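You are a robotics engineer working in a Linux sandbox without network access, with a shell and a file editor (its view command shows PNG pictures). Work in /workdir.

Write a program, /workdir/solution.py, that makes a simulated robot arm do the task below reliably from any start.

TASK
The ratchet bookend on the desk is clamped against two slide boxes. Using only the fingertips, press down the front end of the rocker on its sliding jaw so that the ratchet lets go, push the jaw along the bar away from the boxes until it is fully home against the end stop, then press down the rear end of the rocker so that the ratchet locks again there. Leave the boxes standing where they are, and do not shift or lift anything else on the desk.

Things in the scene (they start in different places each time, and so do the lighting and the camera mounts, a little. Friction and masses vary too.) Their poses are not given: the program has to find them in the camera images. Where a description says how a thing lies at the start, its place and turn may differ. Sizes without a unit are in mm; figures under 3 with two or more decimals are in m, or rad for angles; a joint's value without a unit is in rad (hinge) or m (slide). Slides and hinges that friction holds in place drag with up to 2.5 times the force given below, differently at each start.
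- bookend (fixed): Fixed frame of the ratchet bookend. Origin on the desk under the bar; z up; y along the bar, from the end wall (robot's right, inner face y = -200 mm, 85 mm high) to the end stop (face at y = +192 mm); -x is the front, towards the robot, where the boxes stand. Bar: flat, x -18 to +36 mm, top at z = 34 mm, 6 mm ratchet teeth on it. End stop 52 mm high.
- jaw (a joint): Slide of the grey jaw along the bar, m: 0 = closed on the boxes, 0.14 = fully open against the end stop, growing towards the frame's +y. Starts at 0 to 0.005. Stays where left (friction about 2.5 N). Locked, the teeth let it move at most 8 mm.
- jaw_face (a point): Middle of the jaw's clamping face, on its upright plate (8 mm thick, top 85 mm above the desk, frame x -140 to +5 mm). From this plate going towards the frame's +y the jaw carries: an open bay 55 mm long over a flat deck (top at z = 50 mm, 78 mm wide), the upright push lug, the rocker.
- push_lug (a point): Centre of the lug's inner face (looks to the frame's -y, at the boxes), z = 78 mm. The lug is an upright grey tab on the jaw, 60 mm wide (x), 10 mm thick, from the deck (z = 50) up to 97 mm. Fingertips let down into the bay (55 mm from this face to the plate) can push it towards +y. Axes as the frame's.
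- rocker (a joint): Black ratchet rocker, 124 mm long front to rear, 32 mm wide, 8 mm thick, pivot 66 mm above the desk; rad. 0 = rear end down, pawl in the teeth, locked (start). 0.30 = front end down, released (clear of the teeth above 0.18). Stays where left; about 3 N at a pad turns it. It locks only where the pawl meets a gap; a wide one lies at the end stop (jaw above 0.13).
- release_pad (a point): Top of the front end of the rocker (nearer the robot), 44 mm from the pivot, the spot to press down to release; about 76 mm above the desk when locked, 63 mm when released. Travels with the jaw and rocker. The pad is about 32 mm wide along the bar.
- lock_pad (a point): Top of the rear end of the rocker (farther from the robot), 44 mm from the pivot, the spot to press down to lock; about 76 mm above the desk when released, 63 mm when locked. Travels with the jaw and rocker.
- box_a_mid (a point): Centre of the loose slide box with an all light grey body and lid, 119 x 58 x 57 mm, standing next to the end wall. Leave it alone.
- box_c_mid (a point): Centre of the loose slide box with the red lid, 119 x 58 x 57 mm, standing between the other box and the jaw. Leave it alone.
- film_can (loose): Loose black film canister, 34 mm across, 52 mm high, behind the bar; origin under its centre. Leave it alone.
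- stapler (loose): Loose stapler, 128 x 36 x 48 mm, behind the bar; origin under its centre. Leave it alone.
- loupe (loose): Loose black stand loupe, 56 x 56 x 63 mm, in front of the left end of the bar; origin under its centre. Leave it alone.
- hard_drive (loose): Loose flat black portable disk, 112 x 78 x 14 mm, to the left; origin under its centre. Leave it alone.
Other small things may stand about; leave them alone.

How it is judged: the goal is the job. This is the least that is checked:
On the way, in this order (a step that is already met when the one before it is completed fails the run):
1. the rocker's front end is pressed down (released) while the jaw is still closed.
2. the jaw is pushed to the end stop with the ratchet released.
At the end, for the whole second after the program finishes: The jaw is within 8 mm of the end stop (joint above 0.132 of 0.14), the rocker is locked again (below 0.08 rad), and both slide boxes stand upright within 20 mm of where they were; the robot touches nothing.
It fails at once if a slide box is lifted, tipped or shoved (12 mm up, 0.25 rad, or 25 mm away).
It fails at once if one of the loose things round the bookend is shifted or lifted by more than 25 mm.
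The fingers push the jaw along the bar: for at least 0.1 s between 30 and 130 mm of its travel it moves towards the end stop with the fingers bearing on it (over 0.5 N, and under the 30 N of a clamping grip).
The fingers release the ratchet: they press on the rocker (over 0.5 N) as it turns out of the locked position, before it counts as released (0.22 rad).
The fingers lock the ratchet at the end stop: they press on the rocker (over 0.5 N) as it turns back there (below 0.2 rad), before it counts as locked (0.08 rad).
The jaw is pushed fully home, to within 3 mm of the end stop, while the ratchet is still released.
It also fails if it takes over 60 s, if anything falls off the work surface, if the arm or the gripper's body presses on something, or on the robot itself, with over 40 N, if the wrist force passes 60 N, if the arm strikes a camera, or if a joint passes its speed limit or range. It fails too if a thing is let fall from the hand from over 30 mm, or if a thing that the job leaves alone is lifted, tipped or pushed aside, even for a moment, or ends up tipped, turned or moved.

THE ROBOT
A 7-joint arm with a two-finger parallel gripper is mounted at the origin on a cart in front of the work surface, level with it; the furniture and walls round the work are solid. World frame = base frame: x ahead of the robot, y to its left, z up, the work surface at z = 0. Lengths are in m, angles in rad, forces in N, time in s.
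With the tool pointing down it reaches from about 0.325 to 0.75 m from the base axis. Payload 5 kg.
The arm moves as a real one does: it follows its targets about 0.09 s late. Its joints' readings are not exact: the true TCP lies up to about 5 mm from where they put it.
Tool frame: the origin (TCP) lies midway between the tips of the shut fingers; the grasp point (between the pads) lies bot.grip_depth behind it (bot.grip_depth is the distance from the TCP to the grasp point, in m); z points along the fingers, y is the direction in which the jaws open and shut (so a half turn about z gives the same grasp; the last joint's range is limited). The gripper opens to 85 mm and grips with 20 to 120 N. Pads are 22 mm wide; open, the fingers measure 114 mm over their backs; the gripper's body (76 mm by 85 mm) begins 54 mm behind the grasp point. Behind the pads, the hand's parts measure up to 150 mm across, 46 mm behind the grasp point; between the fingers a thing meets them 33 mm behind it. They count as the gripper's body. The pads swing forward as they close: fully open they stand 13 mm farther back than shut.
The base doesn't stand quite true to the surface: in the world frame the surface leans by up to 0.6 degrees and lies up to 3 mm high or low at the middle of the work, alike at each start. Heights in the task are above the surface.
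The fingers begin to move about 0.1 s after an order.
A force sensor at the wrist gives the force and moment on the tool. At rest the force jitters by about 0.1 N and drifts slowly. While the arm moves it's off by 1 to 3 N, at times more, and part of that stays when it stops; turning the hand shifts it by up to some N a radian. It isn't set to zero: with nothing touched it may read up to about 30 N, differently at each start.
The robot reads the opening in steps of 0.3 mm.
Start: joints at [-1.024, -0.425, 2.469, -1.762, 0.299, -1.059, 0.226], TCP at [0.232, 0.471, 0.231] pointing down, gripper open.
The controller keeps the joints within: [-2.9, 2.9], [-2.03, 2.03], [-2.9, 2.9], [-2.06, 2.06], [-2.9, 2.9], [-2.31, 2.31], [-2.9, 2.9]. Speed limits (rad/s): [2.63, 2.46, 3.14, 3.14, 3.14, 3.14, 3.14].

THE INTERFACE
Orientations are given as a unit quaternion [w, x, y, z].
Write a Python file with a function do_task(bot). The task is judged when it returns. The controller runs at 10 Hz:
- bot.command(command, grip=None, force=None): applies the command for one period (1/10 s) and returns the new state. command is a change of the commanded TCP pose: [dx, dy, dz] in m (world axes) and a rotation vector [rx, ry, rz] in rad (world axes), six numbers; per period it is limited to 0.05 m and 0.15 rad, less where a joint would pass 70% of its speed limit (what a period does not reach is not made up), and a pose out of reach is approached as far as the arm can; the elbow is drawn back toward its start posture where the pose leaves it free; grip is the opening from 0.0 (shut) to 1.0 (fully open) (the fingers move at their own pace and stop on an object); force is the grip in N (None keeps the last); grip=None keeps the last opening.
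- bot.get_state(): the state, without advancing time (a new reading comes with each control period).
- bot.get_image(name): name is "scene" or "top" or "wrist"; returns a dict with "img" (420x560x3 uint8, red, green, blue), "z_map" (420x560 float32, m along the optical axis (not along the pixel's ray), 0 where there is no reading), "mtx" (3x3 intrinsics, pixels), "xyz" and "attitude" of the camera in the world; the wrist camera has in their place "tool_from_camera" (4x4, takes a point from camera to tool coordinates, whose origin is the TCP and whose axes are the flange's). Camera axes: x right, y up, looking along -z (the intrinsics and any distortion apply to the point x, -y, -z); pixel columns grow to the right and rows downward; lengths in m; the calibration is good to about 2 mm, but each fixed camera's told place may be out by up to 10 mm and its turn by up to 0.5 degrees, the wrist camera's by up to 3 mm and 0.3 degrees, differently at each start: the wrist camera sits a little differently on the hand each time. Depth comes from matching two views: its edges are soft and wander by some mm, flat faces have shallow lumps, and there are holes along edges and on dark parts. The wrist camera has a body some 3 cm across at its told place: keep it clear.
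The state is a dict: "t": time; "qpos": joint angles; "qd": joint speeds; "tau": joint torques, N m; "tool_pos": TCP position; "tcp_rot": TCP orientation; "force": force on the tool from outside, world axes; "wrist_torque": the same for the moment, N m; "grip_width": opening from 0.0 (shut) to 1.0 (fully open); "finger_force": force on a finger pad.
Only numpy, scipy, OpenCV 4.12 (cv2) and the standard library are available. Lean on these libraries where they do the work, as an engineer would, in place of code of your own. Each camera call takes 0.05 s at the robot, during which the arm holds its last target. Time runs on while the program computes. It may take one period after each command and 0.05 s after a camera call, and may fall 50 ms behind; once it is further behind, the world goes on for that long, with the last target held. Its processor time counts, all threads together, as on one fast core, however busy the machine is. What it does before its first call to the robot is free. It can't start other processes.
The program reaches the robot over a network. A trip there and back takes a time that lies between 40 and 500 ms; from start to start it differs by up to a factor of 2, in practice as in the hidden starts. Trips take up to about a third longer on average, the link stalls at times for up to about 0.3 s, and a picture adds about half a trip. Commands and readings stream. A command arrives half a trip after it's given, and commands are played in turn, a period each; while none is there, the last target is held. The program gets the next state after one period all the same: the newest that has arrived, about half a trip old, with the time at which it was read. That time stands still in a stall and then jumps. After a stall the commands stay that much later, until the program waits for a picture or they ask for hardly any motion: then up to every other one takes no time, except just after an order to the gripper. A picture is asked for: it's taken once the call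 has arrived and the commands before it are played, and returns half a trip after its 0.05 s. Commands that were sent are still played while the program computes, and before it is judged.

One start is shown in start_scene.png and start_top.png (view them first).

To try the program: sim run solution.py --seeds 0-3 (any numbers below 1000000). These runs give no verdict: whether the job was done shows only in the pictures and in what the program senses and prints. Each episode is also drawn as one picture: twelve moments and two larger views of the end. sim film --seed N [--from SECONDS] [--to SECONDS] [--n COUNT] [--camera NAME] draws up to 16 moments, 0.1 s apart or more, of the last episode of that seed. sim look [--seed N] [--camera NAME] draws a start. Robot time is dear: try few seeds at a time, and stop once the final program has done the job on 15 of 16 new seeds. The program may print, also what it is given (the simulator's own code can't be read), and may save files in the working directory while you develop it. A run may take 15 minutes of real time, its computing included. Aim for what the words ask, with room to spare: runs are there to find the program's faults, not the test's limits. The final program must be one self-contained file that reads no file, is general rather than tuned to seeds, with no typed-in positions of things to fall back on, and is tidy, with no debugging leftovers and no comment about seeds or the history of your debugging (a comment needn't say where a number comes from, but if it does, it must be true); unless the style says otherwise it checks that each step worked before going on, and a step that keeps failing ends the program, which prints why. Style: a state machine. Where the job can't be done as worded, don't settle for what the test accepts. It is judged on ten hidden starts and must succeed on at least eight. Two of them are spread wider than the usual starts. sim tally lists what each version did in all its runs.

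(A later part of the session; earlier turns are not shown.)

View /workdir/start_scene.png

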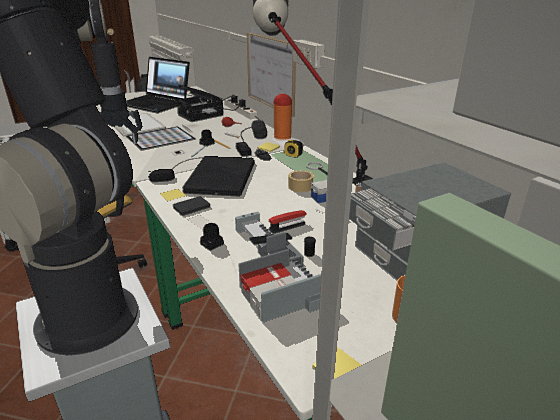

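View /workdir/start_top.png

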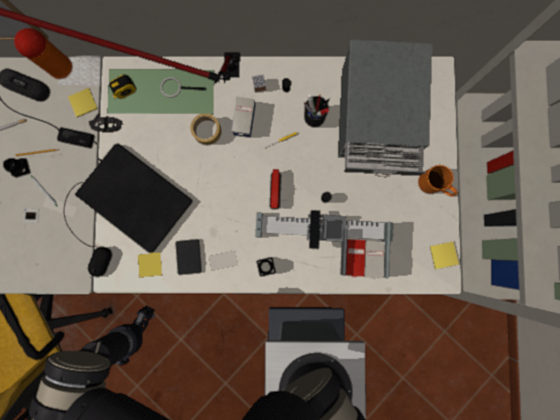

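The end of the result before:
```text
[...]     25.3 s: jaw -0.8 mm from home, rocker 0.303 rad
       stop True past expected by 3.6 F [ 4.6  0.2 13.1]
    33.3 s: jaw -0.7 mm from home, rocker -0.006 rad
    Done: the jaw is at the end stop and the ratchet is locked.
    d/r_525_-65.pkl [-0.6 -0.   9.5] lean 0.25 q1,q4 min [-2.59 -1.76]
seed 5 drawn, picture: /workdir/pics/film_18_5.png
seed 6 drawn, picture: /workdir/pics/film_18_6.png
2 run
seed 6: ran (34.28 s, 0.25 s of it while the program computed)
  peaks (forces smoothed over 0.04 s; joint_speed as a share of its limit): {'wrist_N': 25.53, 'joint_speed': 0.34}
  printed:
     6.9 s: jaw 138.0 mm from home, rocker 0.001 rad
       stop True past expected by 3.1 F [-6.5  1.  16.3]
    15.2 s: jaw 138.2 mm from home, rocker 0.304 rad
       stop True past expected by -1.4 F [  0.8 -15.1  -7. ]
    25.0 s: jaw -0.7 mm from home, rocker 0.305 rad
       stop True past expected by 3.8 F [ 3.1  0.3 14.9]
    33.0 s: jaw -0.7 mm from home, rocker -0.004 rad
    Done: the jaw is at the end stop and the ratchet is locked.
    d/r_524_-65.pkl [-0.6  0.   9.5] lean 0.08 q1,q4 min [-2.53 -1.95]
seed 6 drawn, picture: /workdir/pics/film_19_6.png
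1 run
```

```bash
cd /workdir; awk 'length>100' solution.py; sed -n '20,62p;195,400p' solution.py; sim run solution.py --seeds 100-107
```

```text

# The bookend's shape.
BAR_MID_X, BAR_WIDTH, BAR_TOP = 9.0, 54.0, 34.0
STOP_MID_Y, STOP_TOP = 201.0, 52.0
LUG_TOP, LUG_THICKNESS, LUG_WIDTH = 97.0, 10.0, 60.0
LUG_CLOSED_Y, JAW_TRAVEL = -9.5, 140.0   # middle of the lug with the jaw closed
LUG_HOME_Y = LUG_CLOSED_Y + JAW_TRAVEL
BAY_LENGTH = 55.0
LUG_TO_ROCKER = 29.5
ROCKER_LEVEL, ROCKER_TOP = 0.15, 70.0    # joint angle and top height when it lies level
PAD_REACH, PAD_UP, PAD_DOWN = 44.0, 76.0, 63.0
OUTLINE = (                              # blocks seen from above: x0, x1, y0, y1, top
    (-18, 36, -200, 192, 35),            # bar
    (-140, 40, -210, -200, 85),          # end wall
    (-139, -20, -200, -76, 57),          # slide boxes
    (-140, 5, -76, -68, 85),             # jaw plate
    (-30, 48, -68, 48, 50),              # deck
    (-30, 30, -13, -3, 97),              # lug
    (-62, 62, 6, 38, 70),                # rocker
    (-40, 40, 192, 210, 52),             # end stop
)

# The hand points down and opens across the bar, its camera on the end stop's side.
HAND_IN_FRAME = Rotation.from_euler("xz", [np.pi, np.pi / 2])
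FINGER_HALF_WIDTH = 11.0
# Near the base the elbow runs out of range unless the wrist leans outward.
UPRIGHT_RADIUS, WRIST_TO_TIP, MAX_LEAN = 505.0, 330.0, 0.25
TRANSIT_Z, LOOK_Z, CLEAR_Z, PUSH_Z = 230.0, 145.0, 115.0, 72.0
LOOK_BEHIND_LUG = 20.0
PRESS_SHIFT = 2.0                        # press a little off centre, away from the lug

# Motion and force.
PERIOD = 0.1
FAST, CAREFUL, PUSHING, PRESSING = 250.0, 70.0, 55.0, 25.0   # mean speeds, mm/s
TURN_RATE = 0.5                          # mean, rad/s
CREEP_SPEED = 3.5                        # mm/s
CREEP_FROM, CREEP_PAST = 6.5, 9.0        # before and beyond an expected hard stop
STOP_FORCE, BUMP_FORCE = 13.0, 20.0

# Checks.
RELEASED_ABOVE, LOCKED_BELOW = 0.25, 0.05
HOME_WITHIN, STAYED_WITHIN = 3.0, 5.0
MAX_TRIES = 3
    slope, offset = np.polyfit(*np.transpose(middles), 1)
    frame = frame.moved([offset + slope * stop_y, stop_y, 0], [0, 0, -np.arctan(slope)])
    return frame.moved([-BAR_MID_X, -STOP_MID_Y, 0], [0, 0, 0])


def measure_jaw(points):
    """The middle of the lug (x, y) and the rocker's joint angle."""
    lug, size = top_face(points, "lug", LUG_TOP, (-45, 45), (LUG_CLOSED_Y - 25, LUG_HOME_Y + 25))
    if np.any(np.abs(size / (LUG_WIDTH, LUG_THICKNESS) - 1) > (0.3, 0.6)):
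        raise StepFailed("the lug does not look right")
    rocker = crop(points - (lug[0], lug[1] + LUG_TO_ROCKER, ROCKER_TOP),
                  (-54, 54), (-11, 11), (-14, 14))
    if len(rocker) < 150 or rocker[:, 0].std() < 15:
        raise StepFailed("too little of the rocker is in view")
    x, z = rocker[:, 0], rocker[:, 2]
    slope, _ = least_squares(lambda c: c[0] * x + c[1] - z, [0, 0], loss="soft_l1").x
    return lug, ROCKER_LEVEL + np.arctan(slope)


# ---------------------------------------------------------------------------- motion

class Arm:
    """Moves the shut hand through world points and watches the wrist force."""

    def __init__(self, bot):
        self.bot = bot
        self.state = bot.get_state()
        self.target = self.pose
        self.force_zero = np.array(self.state["force"])

    @property
    def pose(self):
        return Pose.from_robot(self.state["tool_pos"], self.state["tcp_rot"])

    @property
    def force(self):
        return self.state["force"] - self.force_zero

    def _step(self, shift=(0, 0, 0), turn=(0, 0, 0)):
        self.state = self.bot.command(np.r_[np.divide(shift, 1000.0), turn], grip=0.0, force=60)
        self.target = Pose(Rotation.from_rotvec(turn) * self.target.rot, self.target.pos + shift)

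    def move(self, point, rot, speed, bow=(0, 0, 0), force_limit=BUMP_FORCE):
        """Glide to a pose along a line whose middle is displaced by bow.

        A force above the limit backs the hand off and fails the step.
        """
        start, shift = self.target.pos, point - self.target.pos
        turn = (rot * self.target.rot.inv()).as_rotvec()
        duration = max(np.linalg.norm(shift) / speed, np.linalg.norm(turn) / TURN_RATE)
        steps = int(duration / PERIOD) + 3
        progress = (1 - np.cos(np.linspace(0, np.pi, steps + 1))) / 2
        for before, now in zip(progress, progress[1:]):
            waypoint = start + now * shift + np.multiply(bow, 4 * now * (1 - now))
            self._step(waypoint - self.target.pos, turn * (now - before))
            felt = np.linalg.norm(self.force)
            if felt > force_limit:
                self._step(self.pose.pos - self.target.pos + 2.0 * self.force / felt)
                raise StepFailed(f"the hand met something with {felt:.0f} N")

    def creep(self, direction, distance):
        """Creep on until a hard stop is felt; False if there is none within distance.

        The target waits while no new readings come, so that a stalled link does not
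        queue up motion into the stop.
        """
        end = self.target.pos @ direction + distance
        last_reading = None
        while -self.force @ direction < STOP_FORCE:
            if self.target.pos @ direction > end:
                return False
            fresh = self.state["t"] != last_reading
            last_reading = self.state["t"]
            self._step(direction * (CREEP_SPEED * PERIOD if fresh else 0.0))
        return True

    def settle(self):
        """Wait in free air until the arm is at rest, then zero the force."""
        arrived = 0
        for _ in range(20):
            self._step()
            arrived = arrived + 1 if np.linalg.norm(self.pose.pos - self.target.pos) < 0.6 else 0
            if arrived == 2:
                break
        else:
            self.target = self.pose   # the controller dropped part of a move
        self.force_zero = np.array(self.state["force"])

    def look(self):
        """Come to rest and return what the wrist camera sees, as world points."""
        self.settle()
        image = self.bot.get_image("wrist")
        self.state = self.bot.get_state()
        mount = image["tool_from_camera"]
        return self.pose.to_world(camera_points(image) @ mount[:3, :3].T + 1000.0 * mount[:3, 3])


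# --------------------------------------------------------------------- state machine

class Job:
    """One method per state; each returns the next state or raises StepFailed."""

    def __init__(self, bot):
        self.bot = bot
        self.arm = Arm(bot)
        self.frame = None
        self.lean = 0.0
        self.lug = np.array([0.0, LUG_CLOSED_Y])
        self.pushed_home = False

    def go(self, point, speed, **options):
        rot = self.frame.rot * Rotation.from_euler("y", self.lean) * HAND_IN_FRAME
        self.arm.move(self.frame.to_world(point), rot, speed, **options)

    def hand(self):
        return self.frame.to_local(self.arm.target.pos)

    def rise(self):
        """Lift the fingertips straight up until they are clear of the bookend."""
        x, y, z = self.hand()
        if z < CLEAR_Z - 1:
            self.go([x, y, CLEAR_Z], FAST / 2, force_limit=np.inf)

    def drive_to_stop(self, expected, direction, speed):
        """Move along a frame direction into the hard stop expected at a point."""
        direction = np.array(direction, float)
        self.go(expected - CREEP_FROM * direction, speed)
        return self.arm.creep(self.frame.rot.apply(direction), CREEP_FROM + CREEP_PAST)

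    def press(self, side):
        """Press the rocker's front (side -1) or rear (side +1) end all the way down."""
        x, y = self.lug + (side * PAD_REACH, LUG_TO_ROCKER + PRESS_SHIFT)
        self.go([x, y, CLEAR_Z], FAST / 2)
        self.go([x, y, PAD_UP + 7], CAREFUL)
        if not self.drive_to_stop([x, y, PAD_DOWN], [0, 0, -1], PRESSING):
            raise StepFailed("the rocker's stop was not felt")
        return State.INSPECT

    def locate(self):
        self.frame = find_bookend(self.bot.get_image("top"))
        near_points = self.frame.to_world([[-PAD_REACH, LUG_CLOSED_Y + LUG_TO_ROCKER, 0],
                                           [0, LUG_CLOSED_Y - BAY_LENGTH, 0], [0, LUG_HOME_Y, 0]])
        shortfall = UPRIGHT_RADIUS - np.linalg.norm(near_points[:, :2], axis=1).min()
        self.lean = np.clip(shortfall / WRIST_TO_TIP, 0.0, MAX_LEAN)
        return State.SURVEY

    def survey(self):
        y = LUG_HOME_Y - LOOK_BEHIND_LUG
        ends = np.array([self.arm.target.pos, self.frame.to_world([0, y, 0])]) * (1, 1, 0)
        middle = ends.mean(axis=0)
        round_the_base = middle * (np.linalg.norm(ends, axis=1).mean() / np.linalg.norm(middle) - 1)
        self.go([0, y, TRANSIT_Z], FAST, bow=round_the_base)
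        self.go([0, y, LOOK_Z], FAST / 2)
        self.frame = refine_frame(self.frame, self.arm.look())
        return State.INSPECT

    def inspect(self):
        self.rise()
        self.go([0, self.lug[1] - LOOK_BEHIND_LUG, LOOK_Z], FAST * 0.6)
        self.lug, angle = measure_jaw(self.frame.to_local(self.arm.look()))
        gap = LUG_HOME_Y - self.lug[1]
        print(f"{self.arm.state['t']:4.1f} s: jaw {gap:.1f} mm from home, rocker {angle:.3f} rad")
        released = angle > RELEASED_ABOVE
        if self.pushed_home and gap < (HOME_WITHIN if released else STAYED_WITHIN):
            return State.DONE if angle < LOCKED_BELOW else State.LOCK
        self.pushed_home = False
        return State.PUSH if released else State.RELEASE

    def release(self):
        return self.press(-1)

    def push(self):
        x = self.lug[0]
        bay_y = self.lug[1] - (LUG_THICKNESS + BAY_LENGTH) / 2
        touch_to_lug = FINGER_HALF_WIDTH + LUG_THICKNESS / 2
        touch_y, home_y = self.lug[1] - touch_to_lug, LUG_HOME_Y - touch_to_lug
        self.go([x, bay_y, CLEAR_Z], FAST / 2)
        self.go([x, bay_y, PUSH_Z], CAREFUL)
        try:
            self.go([x, min(touch_y, home_y - CREEP_FROM), PUSH_Z], PRESSING)
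            self.pushed_home = self.drive_to_stop([x, home_y, PUSH_Z], [0, 1, 0], PUSHING)
        finally:
            y = self.hand()[1]
            self.lug[1] = max(self.lug[1], y + touch_to_lug)
            self.go([x, y - 8, PUSH_Z], CAREFUL, force_limit=np.inf)
        if not self.pushed_home:
            raise StepFailed("the end stop was not felt")
        return State.INSPECT

    def lock(self):
        return self.press(+1)

    def run(self):
        steps = {  # state: what it does, and where to go on from if that fails
            State.LOCATE: (self.locate, State.LOCATE),
            State.SURVEY: (self.survey, State.SURVEY),
            State.INSPECT: (self.inspect, State.INSPECT),
            State.RELEASE: (self.release, State.INSPECT),
            State.PUSH: (self.push, State.INSPECT),
            State.LOCK: (self.lock, State.INSPECT),
        }
        tries = dict.fromkeys(steps, 0)
        state, trouble = State.LOCATE, ""
        while state is not State.DONE:
            if tries[state] == MAX_TRIES:
                return f"Gave up: {state.name} failed {MAX_TRIES} times: {trouble}."
seed 100: ran (33.36 s, 0.2 s of it while the program computed)
  peaks (forces smoothed over 0.04 s; joint_speed as a share of its limit): {'wrist_N': 21.47, 'joint_speed': 0.32}
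  printed:
     5.9 s: jaw 135.3 mm from home, rocker -0.000 rad
    13.8 s: jaw 135.0 mm from home, rocker 0.303 rad
    24.2 s: jaw -1.2 mm from home, rocker 0.304 rad
    32.0 s: jaw -1.1 mm from home, rocker -0.006 rad
    Done: the jaw is at the end stop and the ratchet is locked.
seed 101: ran (33.54 s, 0.19 s of it while the program computed)
  peaks (forces smoothed over 0.04 s; joint_speed as a share of its limit): {'wrist_N': 22.97, 'joint_speed': 0.3}
  printed:
     6.4 s: jaw 133.8 mm from home, rocker -0.001 rad
    14.6 s: jaw 134.0 mm from home, rocker 0.302 rad
    24.5 s: jaw -1.0 mm from home, rocker 0.301 rad
    32.2 s: jaw -1.0 mm from home, rocker -0.004 rad
    Done: the jaw is at the end stop and the ratchet is locked.
seed 102: ran (30.61 s, 0.22 s of it while the program computed)
  peaks (forces smoothed over 0.04 s; joint_speed as a share of its limit): {'wrist_N': 24.9, 'joint_speed': 0.32}
  printed:
     6.1 s: jaw 136.8 mm from home, rocker 0.000 rad
    12.9 s: jaw 137.2 mm from home, rocker 0.303 rad
    22.1 s: jaw -0.5 mm from home, rocker 0.303 rad
    29.3 s: jaw -0.3 mm from home, rocker -0.003 rad
    Done: the jaw is at the end stop and the ratchet is locked.
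seed 103: ran (33.9 s, 0.21 s of it while the program computed)
  peaks (forces smoothed over 0.04 s; joint_speed as a share of its limit): {'wrist_N': 23.71, 'joint_speed': 0.31}
  printed:
     6.7 s: jaw 138.6 mm from home, rocker 0.000 rad
    14.1 s: jaw 138.7 mm from home, rocker 0.303 rad
    24.9 s: jaw -1.1 mm from home, rocker 0.303 rad
    32.6 s: jaw -0.7 mm from home, rocker -0.003 rad
    Done: the jaw is at the end stop and the ratchet is locked.
seed 104: ran (33.12 s, 0.21 s of it while the program computed)
  peaks (forces smoothed over 0.04 s; joint_speed as a share of its limit): {'wrist_N': 20.28, 'joint_speed': 0.37}
  printed:
     6.2 s: jaw 137.7 mm from home, rocker -0.000 rad
    13.9 s: jaw 137.6 mm from home, rocker 0.304 rad
    23.7 s: jaw -0.7 mm from home, rocker 0.305 rad
    31.8 s: jaw -0.8 mm from home, rocker -0.002 rad
    Done: the jaw is at the end stop and the ratchet is locked.
seed 105: ran (32.05 s, 0.22 s of it while the program computed)
  peaks (forces smoothed over 0.04 s; joint_speed as a share of its limit): {'wrist_N': 23.52, 'joint_speed': 0.35}
  printed:
     6.0 s: jaw 137.4 mm from home, rocker -0.002 rad
    13.6 s: jaw 137.3 mm from home, rocker 0.303 rad
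    23.3 s: jaw -0.5 mm from home, rocker 0.303 rad
    30.7 s: jaw -0.5 mm from home, rocker -0.004 rad
    Done: the jaw is at the end stop and the ratchet is locked.
seed 106: ran (34.6 s, 0.23 s of it while the program computed)
  peaks (forces smoothed over 0.04 s; joint_speed as a share of its limit): {'wrist_N': 28.37, 'joint_speed': 0.31}
  printed:
     7.1 s: jaw 134.3 mm from home, rocker -0.000 rad
    15.6 s: jaw 133.9 mm from home, rocker 0.302 rad
    25.2 s: jaw -1.2 mm from home, rocker 0.302 rad
    33.3 s: jaw -0.8 mm from home, rocker -0.004 rad
    Done: the jaw is at the end stop and the ratchet is locked.
seed 107: ran (30.95 s, 0.2 s of it while the program computed)
  peaks (forces smoothed over 0.04 s; joint_speed as a share of its limit): {'wrist_N': 18.92, 'joint_speed': 0.32}
  printed:
     6.1 s: jaw 137.6 mm from home, rocker 0.001 rad
    12.9 s: jaw 137.6 mm from home, rocker 0.302 rad
    22.6 s: jaw -0.8 mm from home, rocker 0.304 rad
    29.6 s: jaw -0.7 mm from home, rocker -0.001 rad
    Done: the jaw is at the end stop and the ratchet is locked.
seed 100 drawn, picture: /workdir/pics/film_27_100.png
seed 101 drawn, picture: /workdir/pics/film_27_101.png
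seed 102 drawn, picture: /workdir/pics/film_27_102.png
seed 103 drawn, picture: /workdir/pics/film_27_103.png
seed 104 drawn, picture: /workdir/pics/film_27_104.png
seed 105 drawn, picture: /workdir/pics/film_27_105.png
seed 106 drawn, picture: /workdir/pics/film_27_106.png
seed 107 drawn, picture: /workdir/pics/film_27_107.png
8 run
```

```bash
cd /workdir; sim run solution.py --seeds 108-115 | grep -v drawn; python3 - <<'E'
import cv2,glob,numpy as np
for n,rg in enumerate((range(100,108),range(108,116))):
    T=[]
    for k in rg:
        im=cv2.imread(sorted(glob.glob('pics/film_*_%d.png'%k))[-1])
        z=lambda a:cv2.resize(a[85:190,85:205],(300,262),interpolation=cv2.INTER_CUBIC)
        T.append(np.hstack([z(im[:225,:300]),z(im[450:675,900:]),cv2.resize(im[675:,:600],(350,262))]))
    cv2.imwrite('pics/s%d.png'%n,np.vstack([np.hstack(T[i:i+2]) for i in range(0,8,2)]))
E
sim tally
```

View /workdir/pics/s0.png

View /workdir/pics/s1.png

```text
seed 108: ran (32.46 s, 0.21 s of it while the program computed)
  peaks (forces smoothed over 0.04 s; joint_speed as a share of its limit): {'wrist_N': 27.97, 'joint_speed': 0.33}
  printed:
     6.0 s: jaw 136.0 mm from home, rocker 0.000 rad
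    13.3 s: jaw 136.1 mm from home, rocker 0.305 rad
    23.6 s: jaw -1.1 mm from home, rocker 0.305 rad
    31.1 s: jaw -0.8 mm from home, rocker -0.006 rad
    Done: the jaw is at the end stop and the ratchet is locked.
seed 109: ran (32.1 s, 0.23 s of it while the program computed)
  peaks (forces smoothed over 0.04 s; joint_speed as a share of its limit): {'wrist_N': 24.33, 'joint_speed': 0.3}
  printed:
     6.1 s: jaw 135.3 mm from home, rocker -0.001 rad
    13.5 s: jaw 135.0 mm from home, rocker 0.304 rad
    22.9 s: jaw -1.1 mm from home, rocker 0.303 rad
    30.8 s: jaw -1.1 mm from home, rocker -0.005 rad
    Done: the jaw is at the end stop and the ratchet is locked.
seed 110: ran (33.57 s, 0.22 s of it while the program computed)
  peaks (forces smoothed over 0.04 s; joint_speed as a share of its limit): {'wrist_N': 25.33, 'joint_speed': 0.38}
  printed:
     6.5 s: jaw 135.4 mm from home, rocker 0.001 rad
    14.1 s: jaw 135.3 mm from home, rocker 0.305 rad
    24.2 s: jaw -0.9 mm from home, rocker 0.303 rad
    32.2 s: jaw -0.8 mm from home, rocker -0.004 rad
    Done: the jaw is at the end stop and the ratchet is locked.
seed 111: ran (33.67 s, 0.23 s of it while the program computed)
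  peaks (forces smoothed over 0.04 s; joint_speed as a share of its limit): {'wrist_N': 22.78, 'joint_speed': 0.31}
  printed:
     6.6 s: jaw 135.9 mm from home, rocker -0.000 rad
    14.1 s: jaw 136.0 mm from home, rocker 0.306 rad
    24.2 s: jaw -1.0 mm from home, rocker 0.305 rad
    32.3 s: jaw -1.1 mm from home, rocker -0.004 rad
    Done: the jaw is at the end stop and the ratchet is locked.
seed 112: ran (30.67 s, 0.22 s of it while the program computed)
  peaks (forces smoothed over 0.04 s; joint_speed as a share of its limit): {'wrist_N': 21.45, 'joint_speed': 0.3}
  printed:
     6.3 s: jaw 137.1 mm from home, rocker -0.001 rad
    12.9 s: jaw 138.1 mm from home, rocker 0.306 rad
    22.4 s: jaw -0.4 mm from home, rocker 0.305 rad
    29.3 s: jaw -0.2 mm from home, rocker -0.006 rad
    Done: the jaw is at the end stop and the ratchet is locked.
seed 113: ran (31.52 s, 0.21 s of it while the program computed)
  peaks (forces smoothed over 0.04 s; joint_speed as a share of its limit): {'wrist_N': 24.55, 'joint_speed': 0.34}
  printed:
     6.2 s: jaw 136.3 mm from home, rocker 0.002 rad
    13.6 s: jaw 136.0 mm from home, rocker 0.305 rad
    22.6 s: jaw -1.2 mm from home, rocker 0.305 rad
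    30.2 s: jaw -1.0 mm from home, rocker -0.001 rad
    Done: the jaw is at the end stop and the ratchet is locked.
seed 114: ran (30.79 s, 0.23 s of it while the program computed)
  peaks (forces smoothed over 0.04 s; joint_speed as a share of its limit): {'wrist_N': 20.87, 'joint_speed': 0.34}
  printed:
     6.3 s: jaw 138.5 mm from home, rocker -0.001 rad
    13.1 s: jaw 139.0 mm from home, rocker 0.303 rad
    22.7 s: jaw -0.7 mm from home, rocker 0.303 rad
    29.5 s: jaw -0.8 mm from home, rocker -0.005 rad
    Done: the jaw is at the end stop and the ratchet is locked.
seed 115: ran (30.17 s, 0.22 s of it while the program computed)
  peaks (forces smoothed over 0.04 s; joint_speed as a share of its limit): {'wrist_N': 21.13, 'joint_speed': 0.32}
  printed:
     6.1 s: jaw 139.0 mm from home, rocker -0.000 rad
    12.5 s: jaw 138.8 mm from home, rocker 0.302 rad
    21.9 s: jaw -0.9 mm from home, rocker 0.302 rad
    28.9 s: jaw -0.8 mm from home, rocker -0.004 rad
    Done: the jaw is at the end stop and the ratchet is locked.
8 run
version 1, cap.py: 4 runs, on seeds 0-3; peak wrist force 0 N, highest fall 0 mm, largest shift of a thing to be left alone 0 mm
version 2, cap2.py: 2 runs, on seeds 0-1; peak wrist force 1 N, highest fall 0 mm, largest shift of a thing to be left alone 0 mm
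version 3, dev.py: 2 runs, on seeds 0-1; peak wrist force 30 N, highest fall 0 mm, largest shift of a thing to be left alone 0 mm
version 4, dev.py: 4 runs, on seeds 0,2-4; peak wrist force 22 N, highest fall 0 mm, largest shift of a thing to be left alone 0 mm
version 5, dev.py: 4 runs, on seeds 0,2,5-6; peak wrist force 27 N, highest fall 0 mm, largest shift of a thing to be left alone 0 mm
version 6, dev_lean.py: 2 runs, on seeds 5-6; peak wrist force 21 N, highest fall 0 mm, largest shift of a thing to be left alone 0 mm
version 7, dev.py: 1 runs, on seeds 6; peak wrist force 26 N, highest fall 0 mm, largest shift of a thing to be left alone 0 mm
version 8, solution.py as it stands: 16 runs, on seeds 100-115; peak wrist force 28 N, highest fall 0 mm, largest shift of a thing to be left alone 0 mm
```

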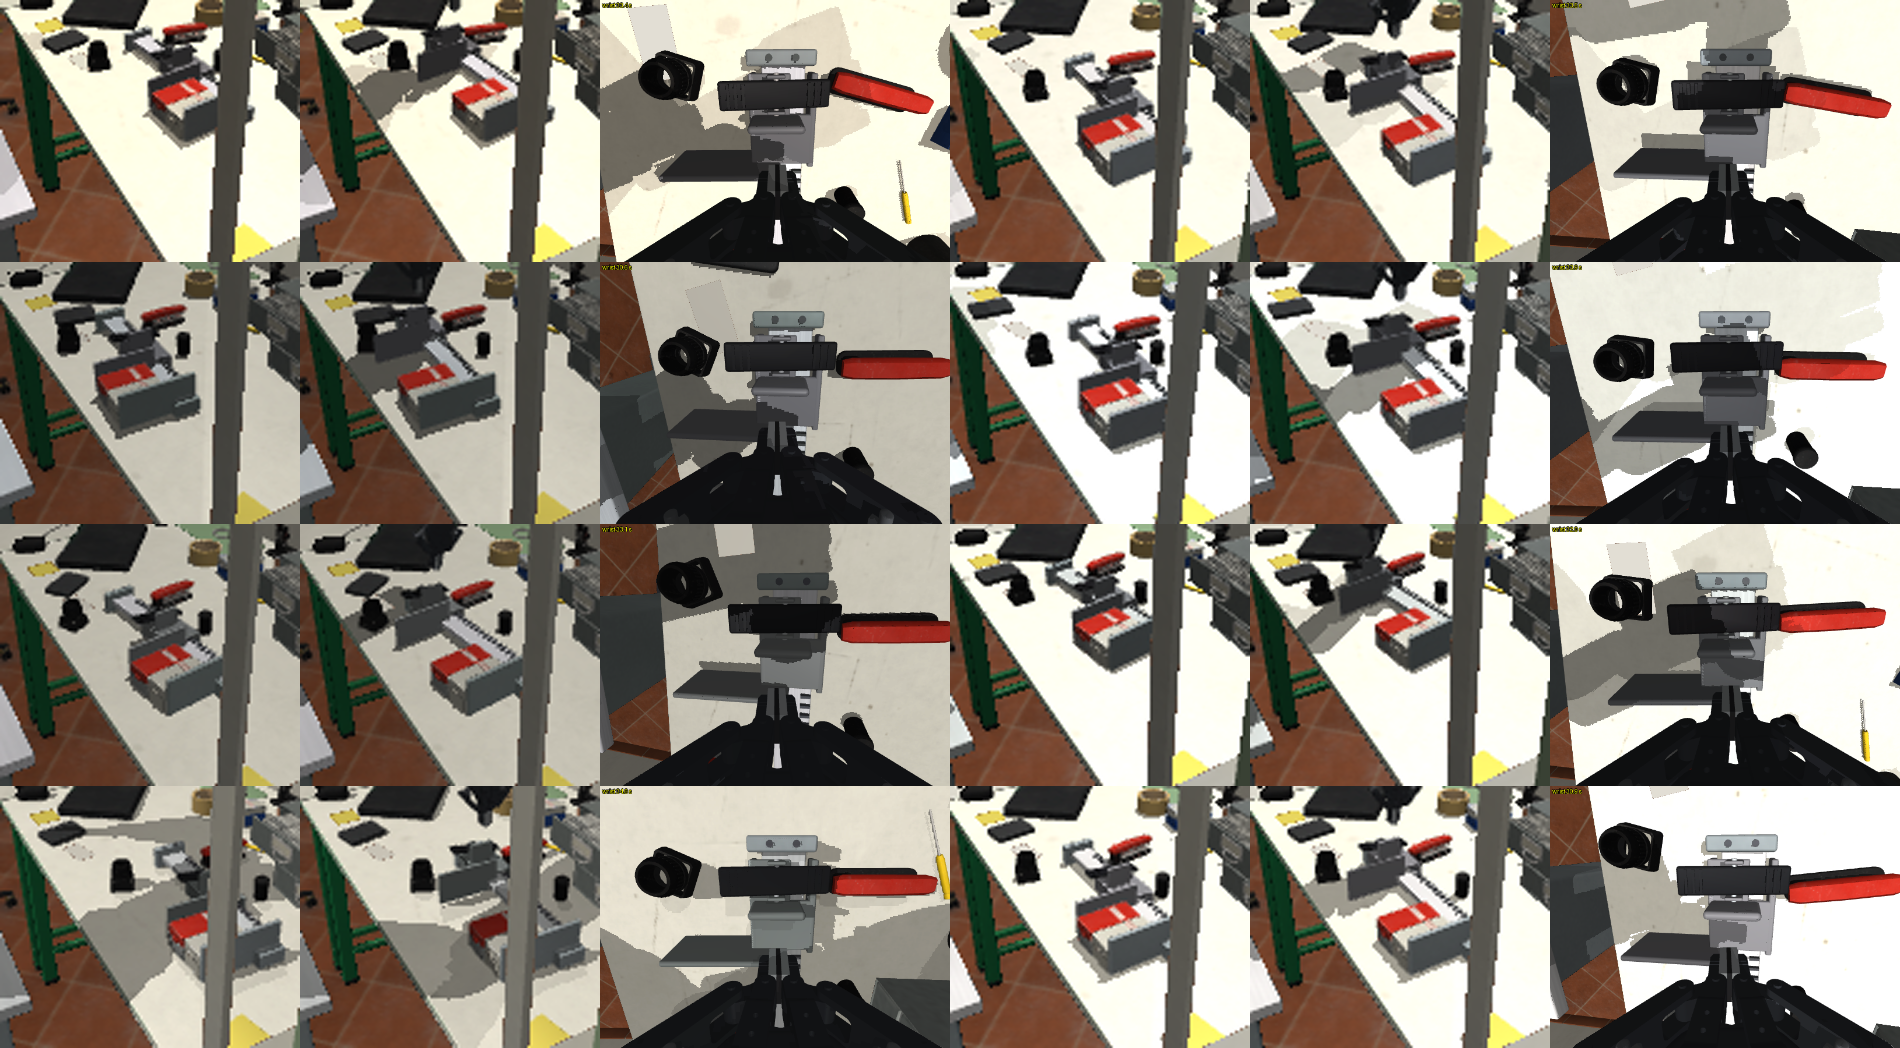

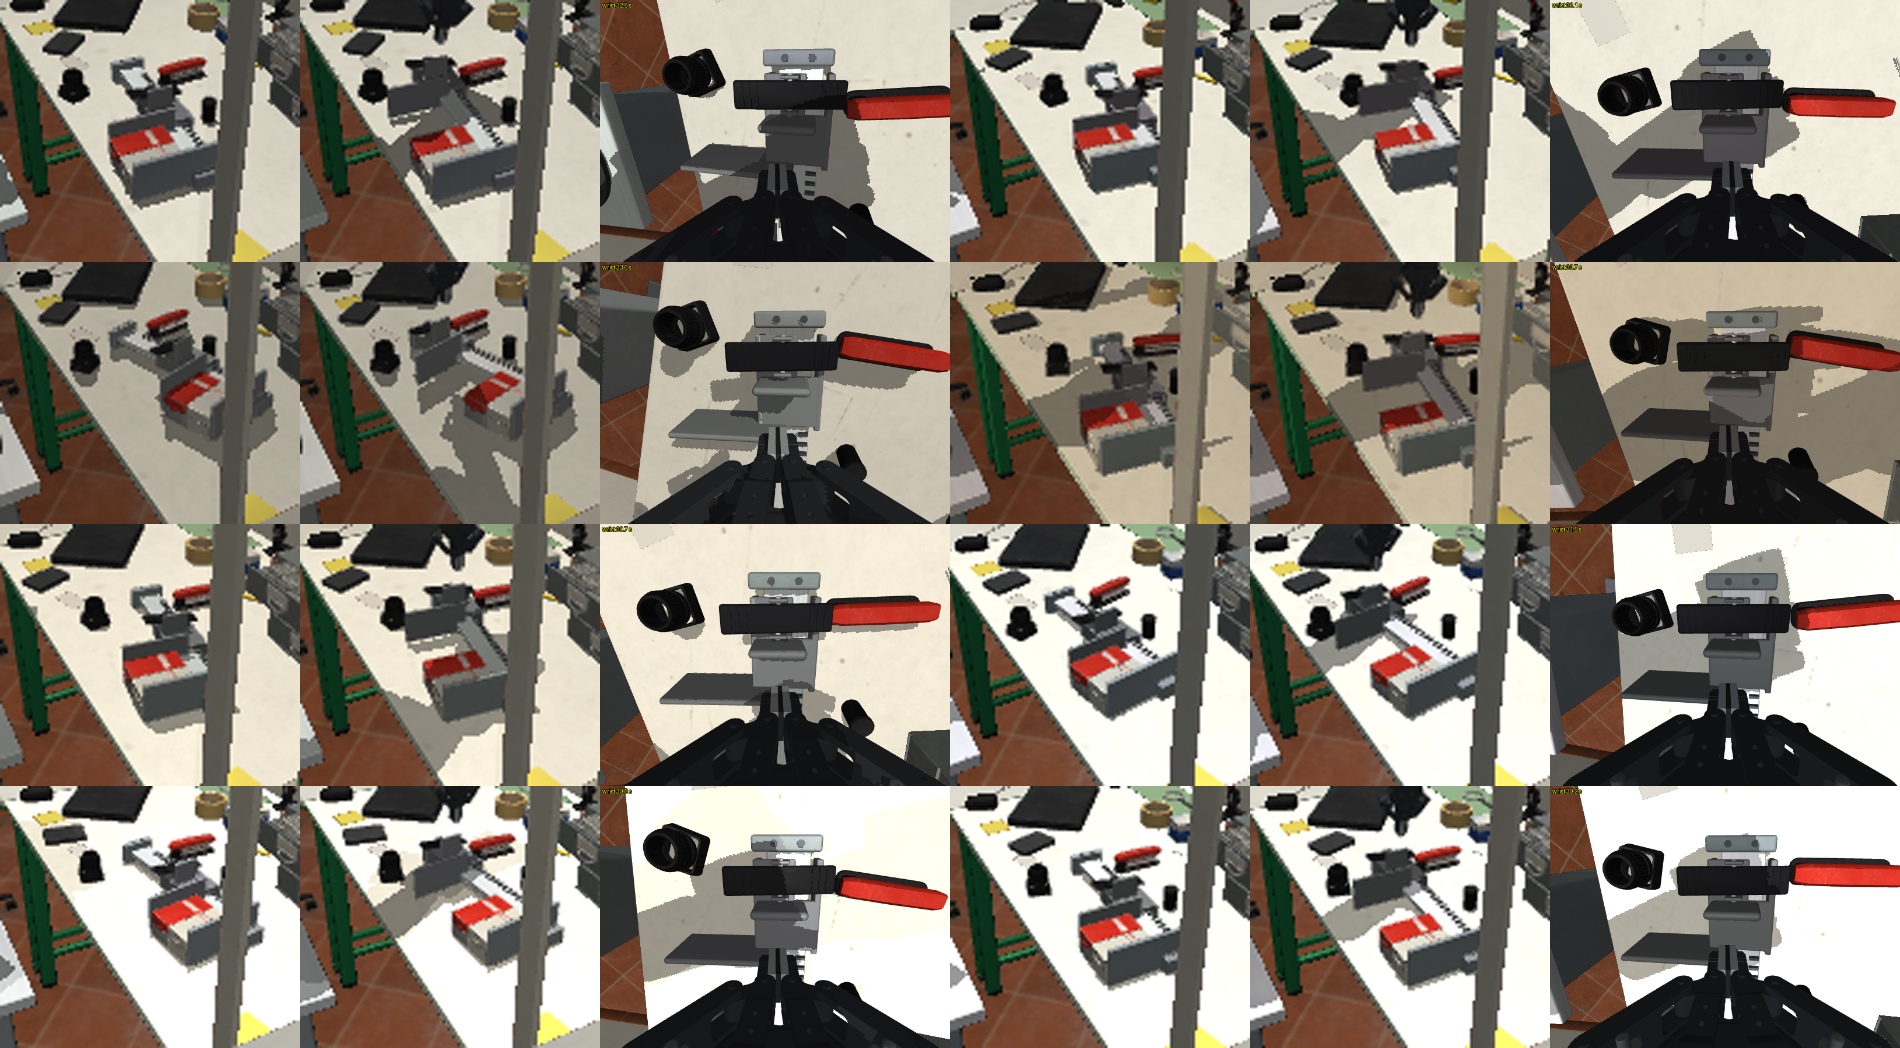

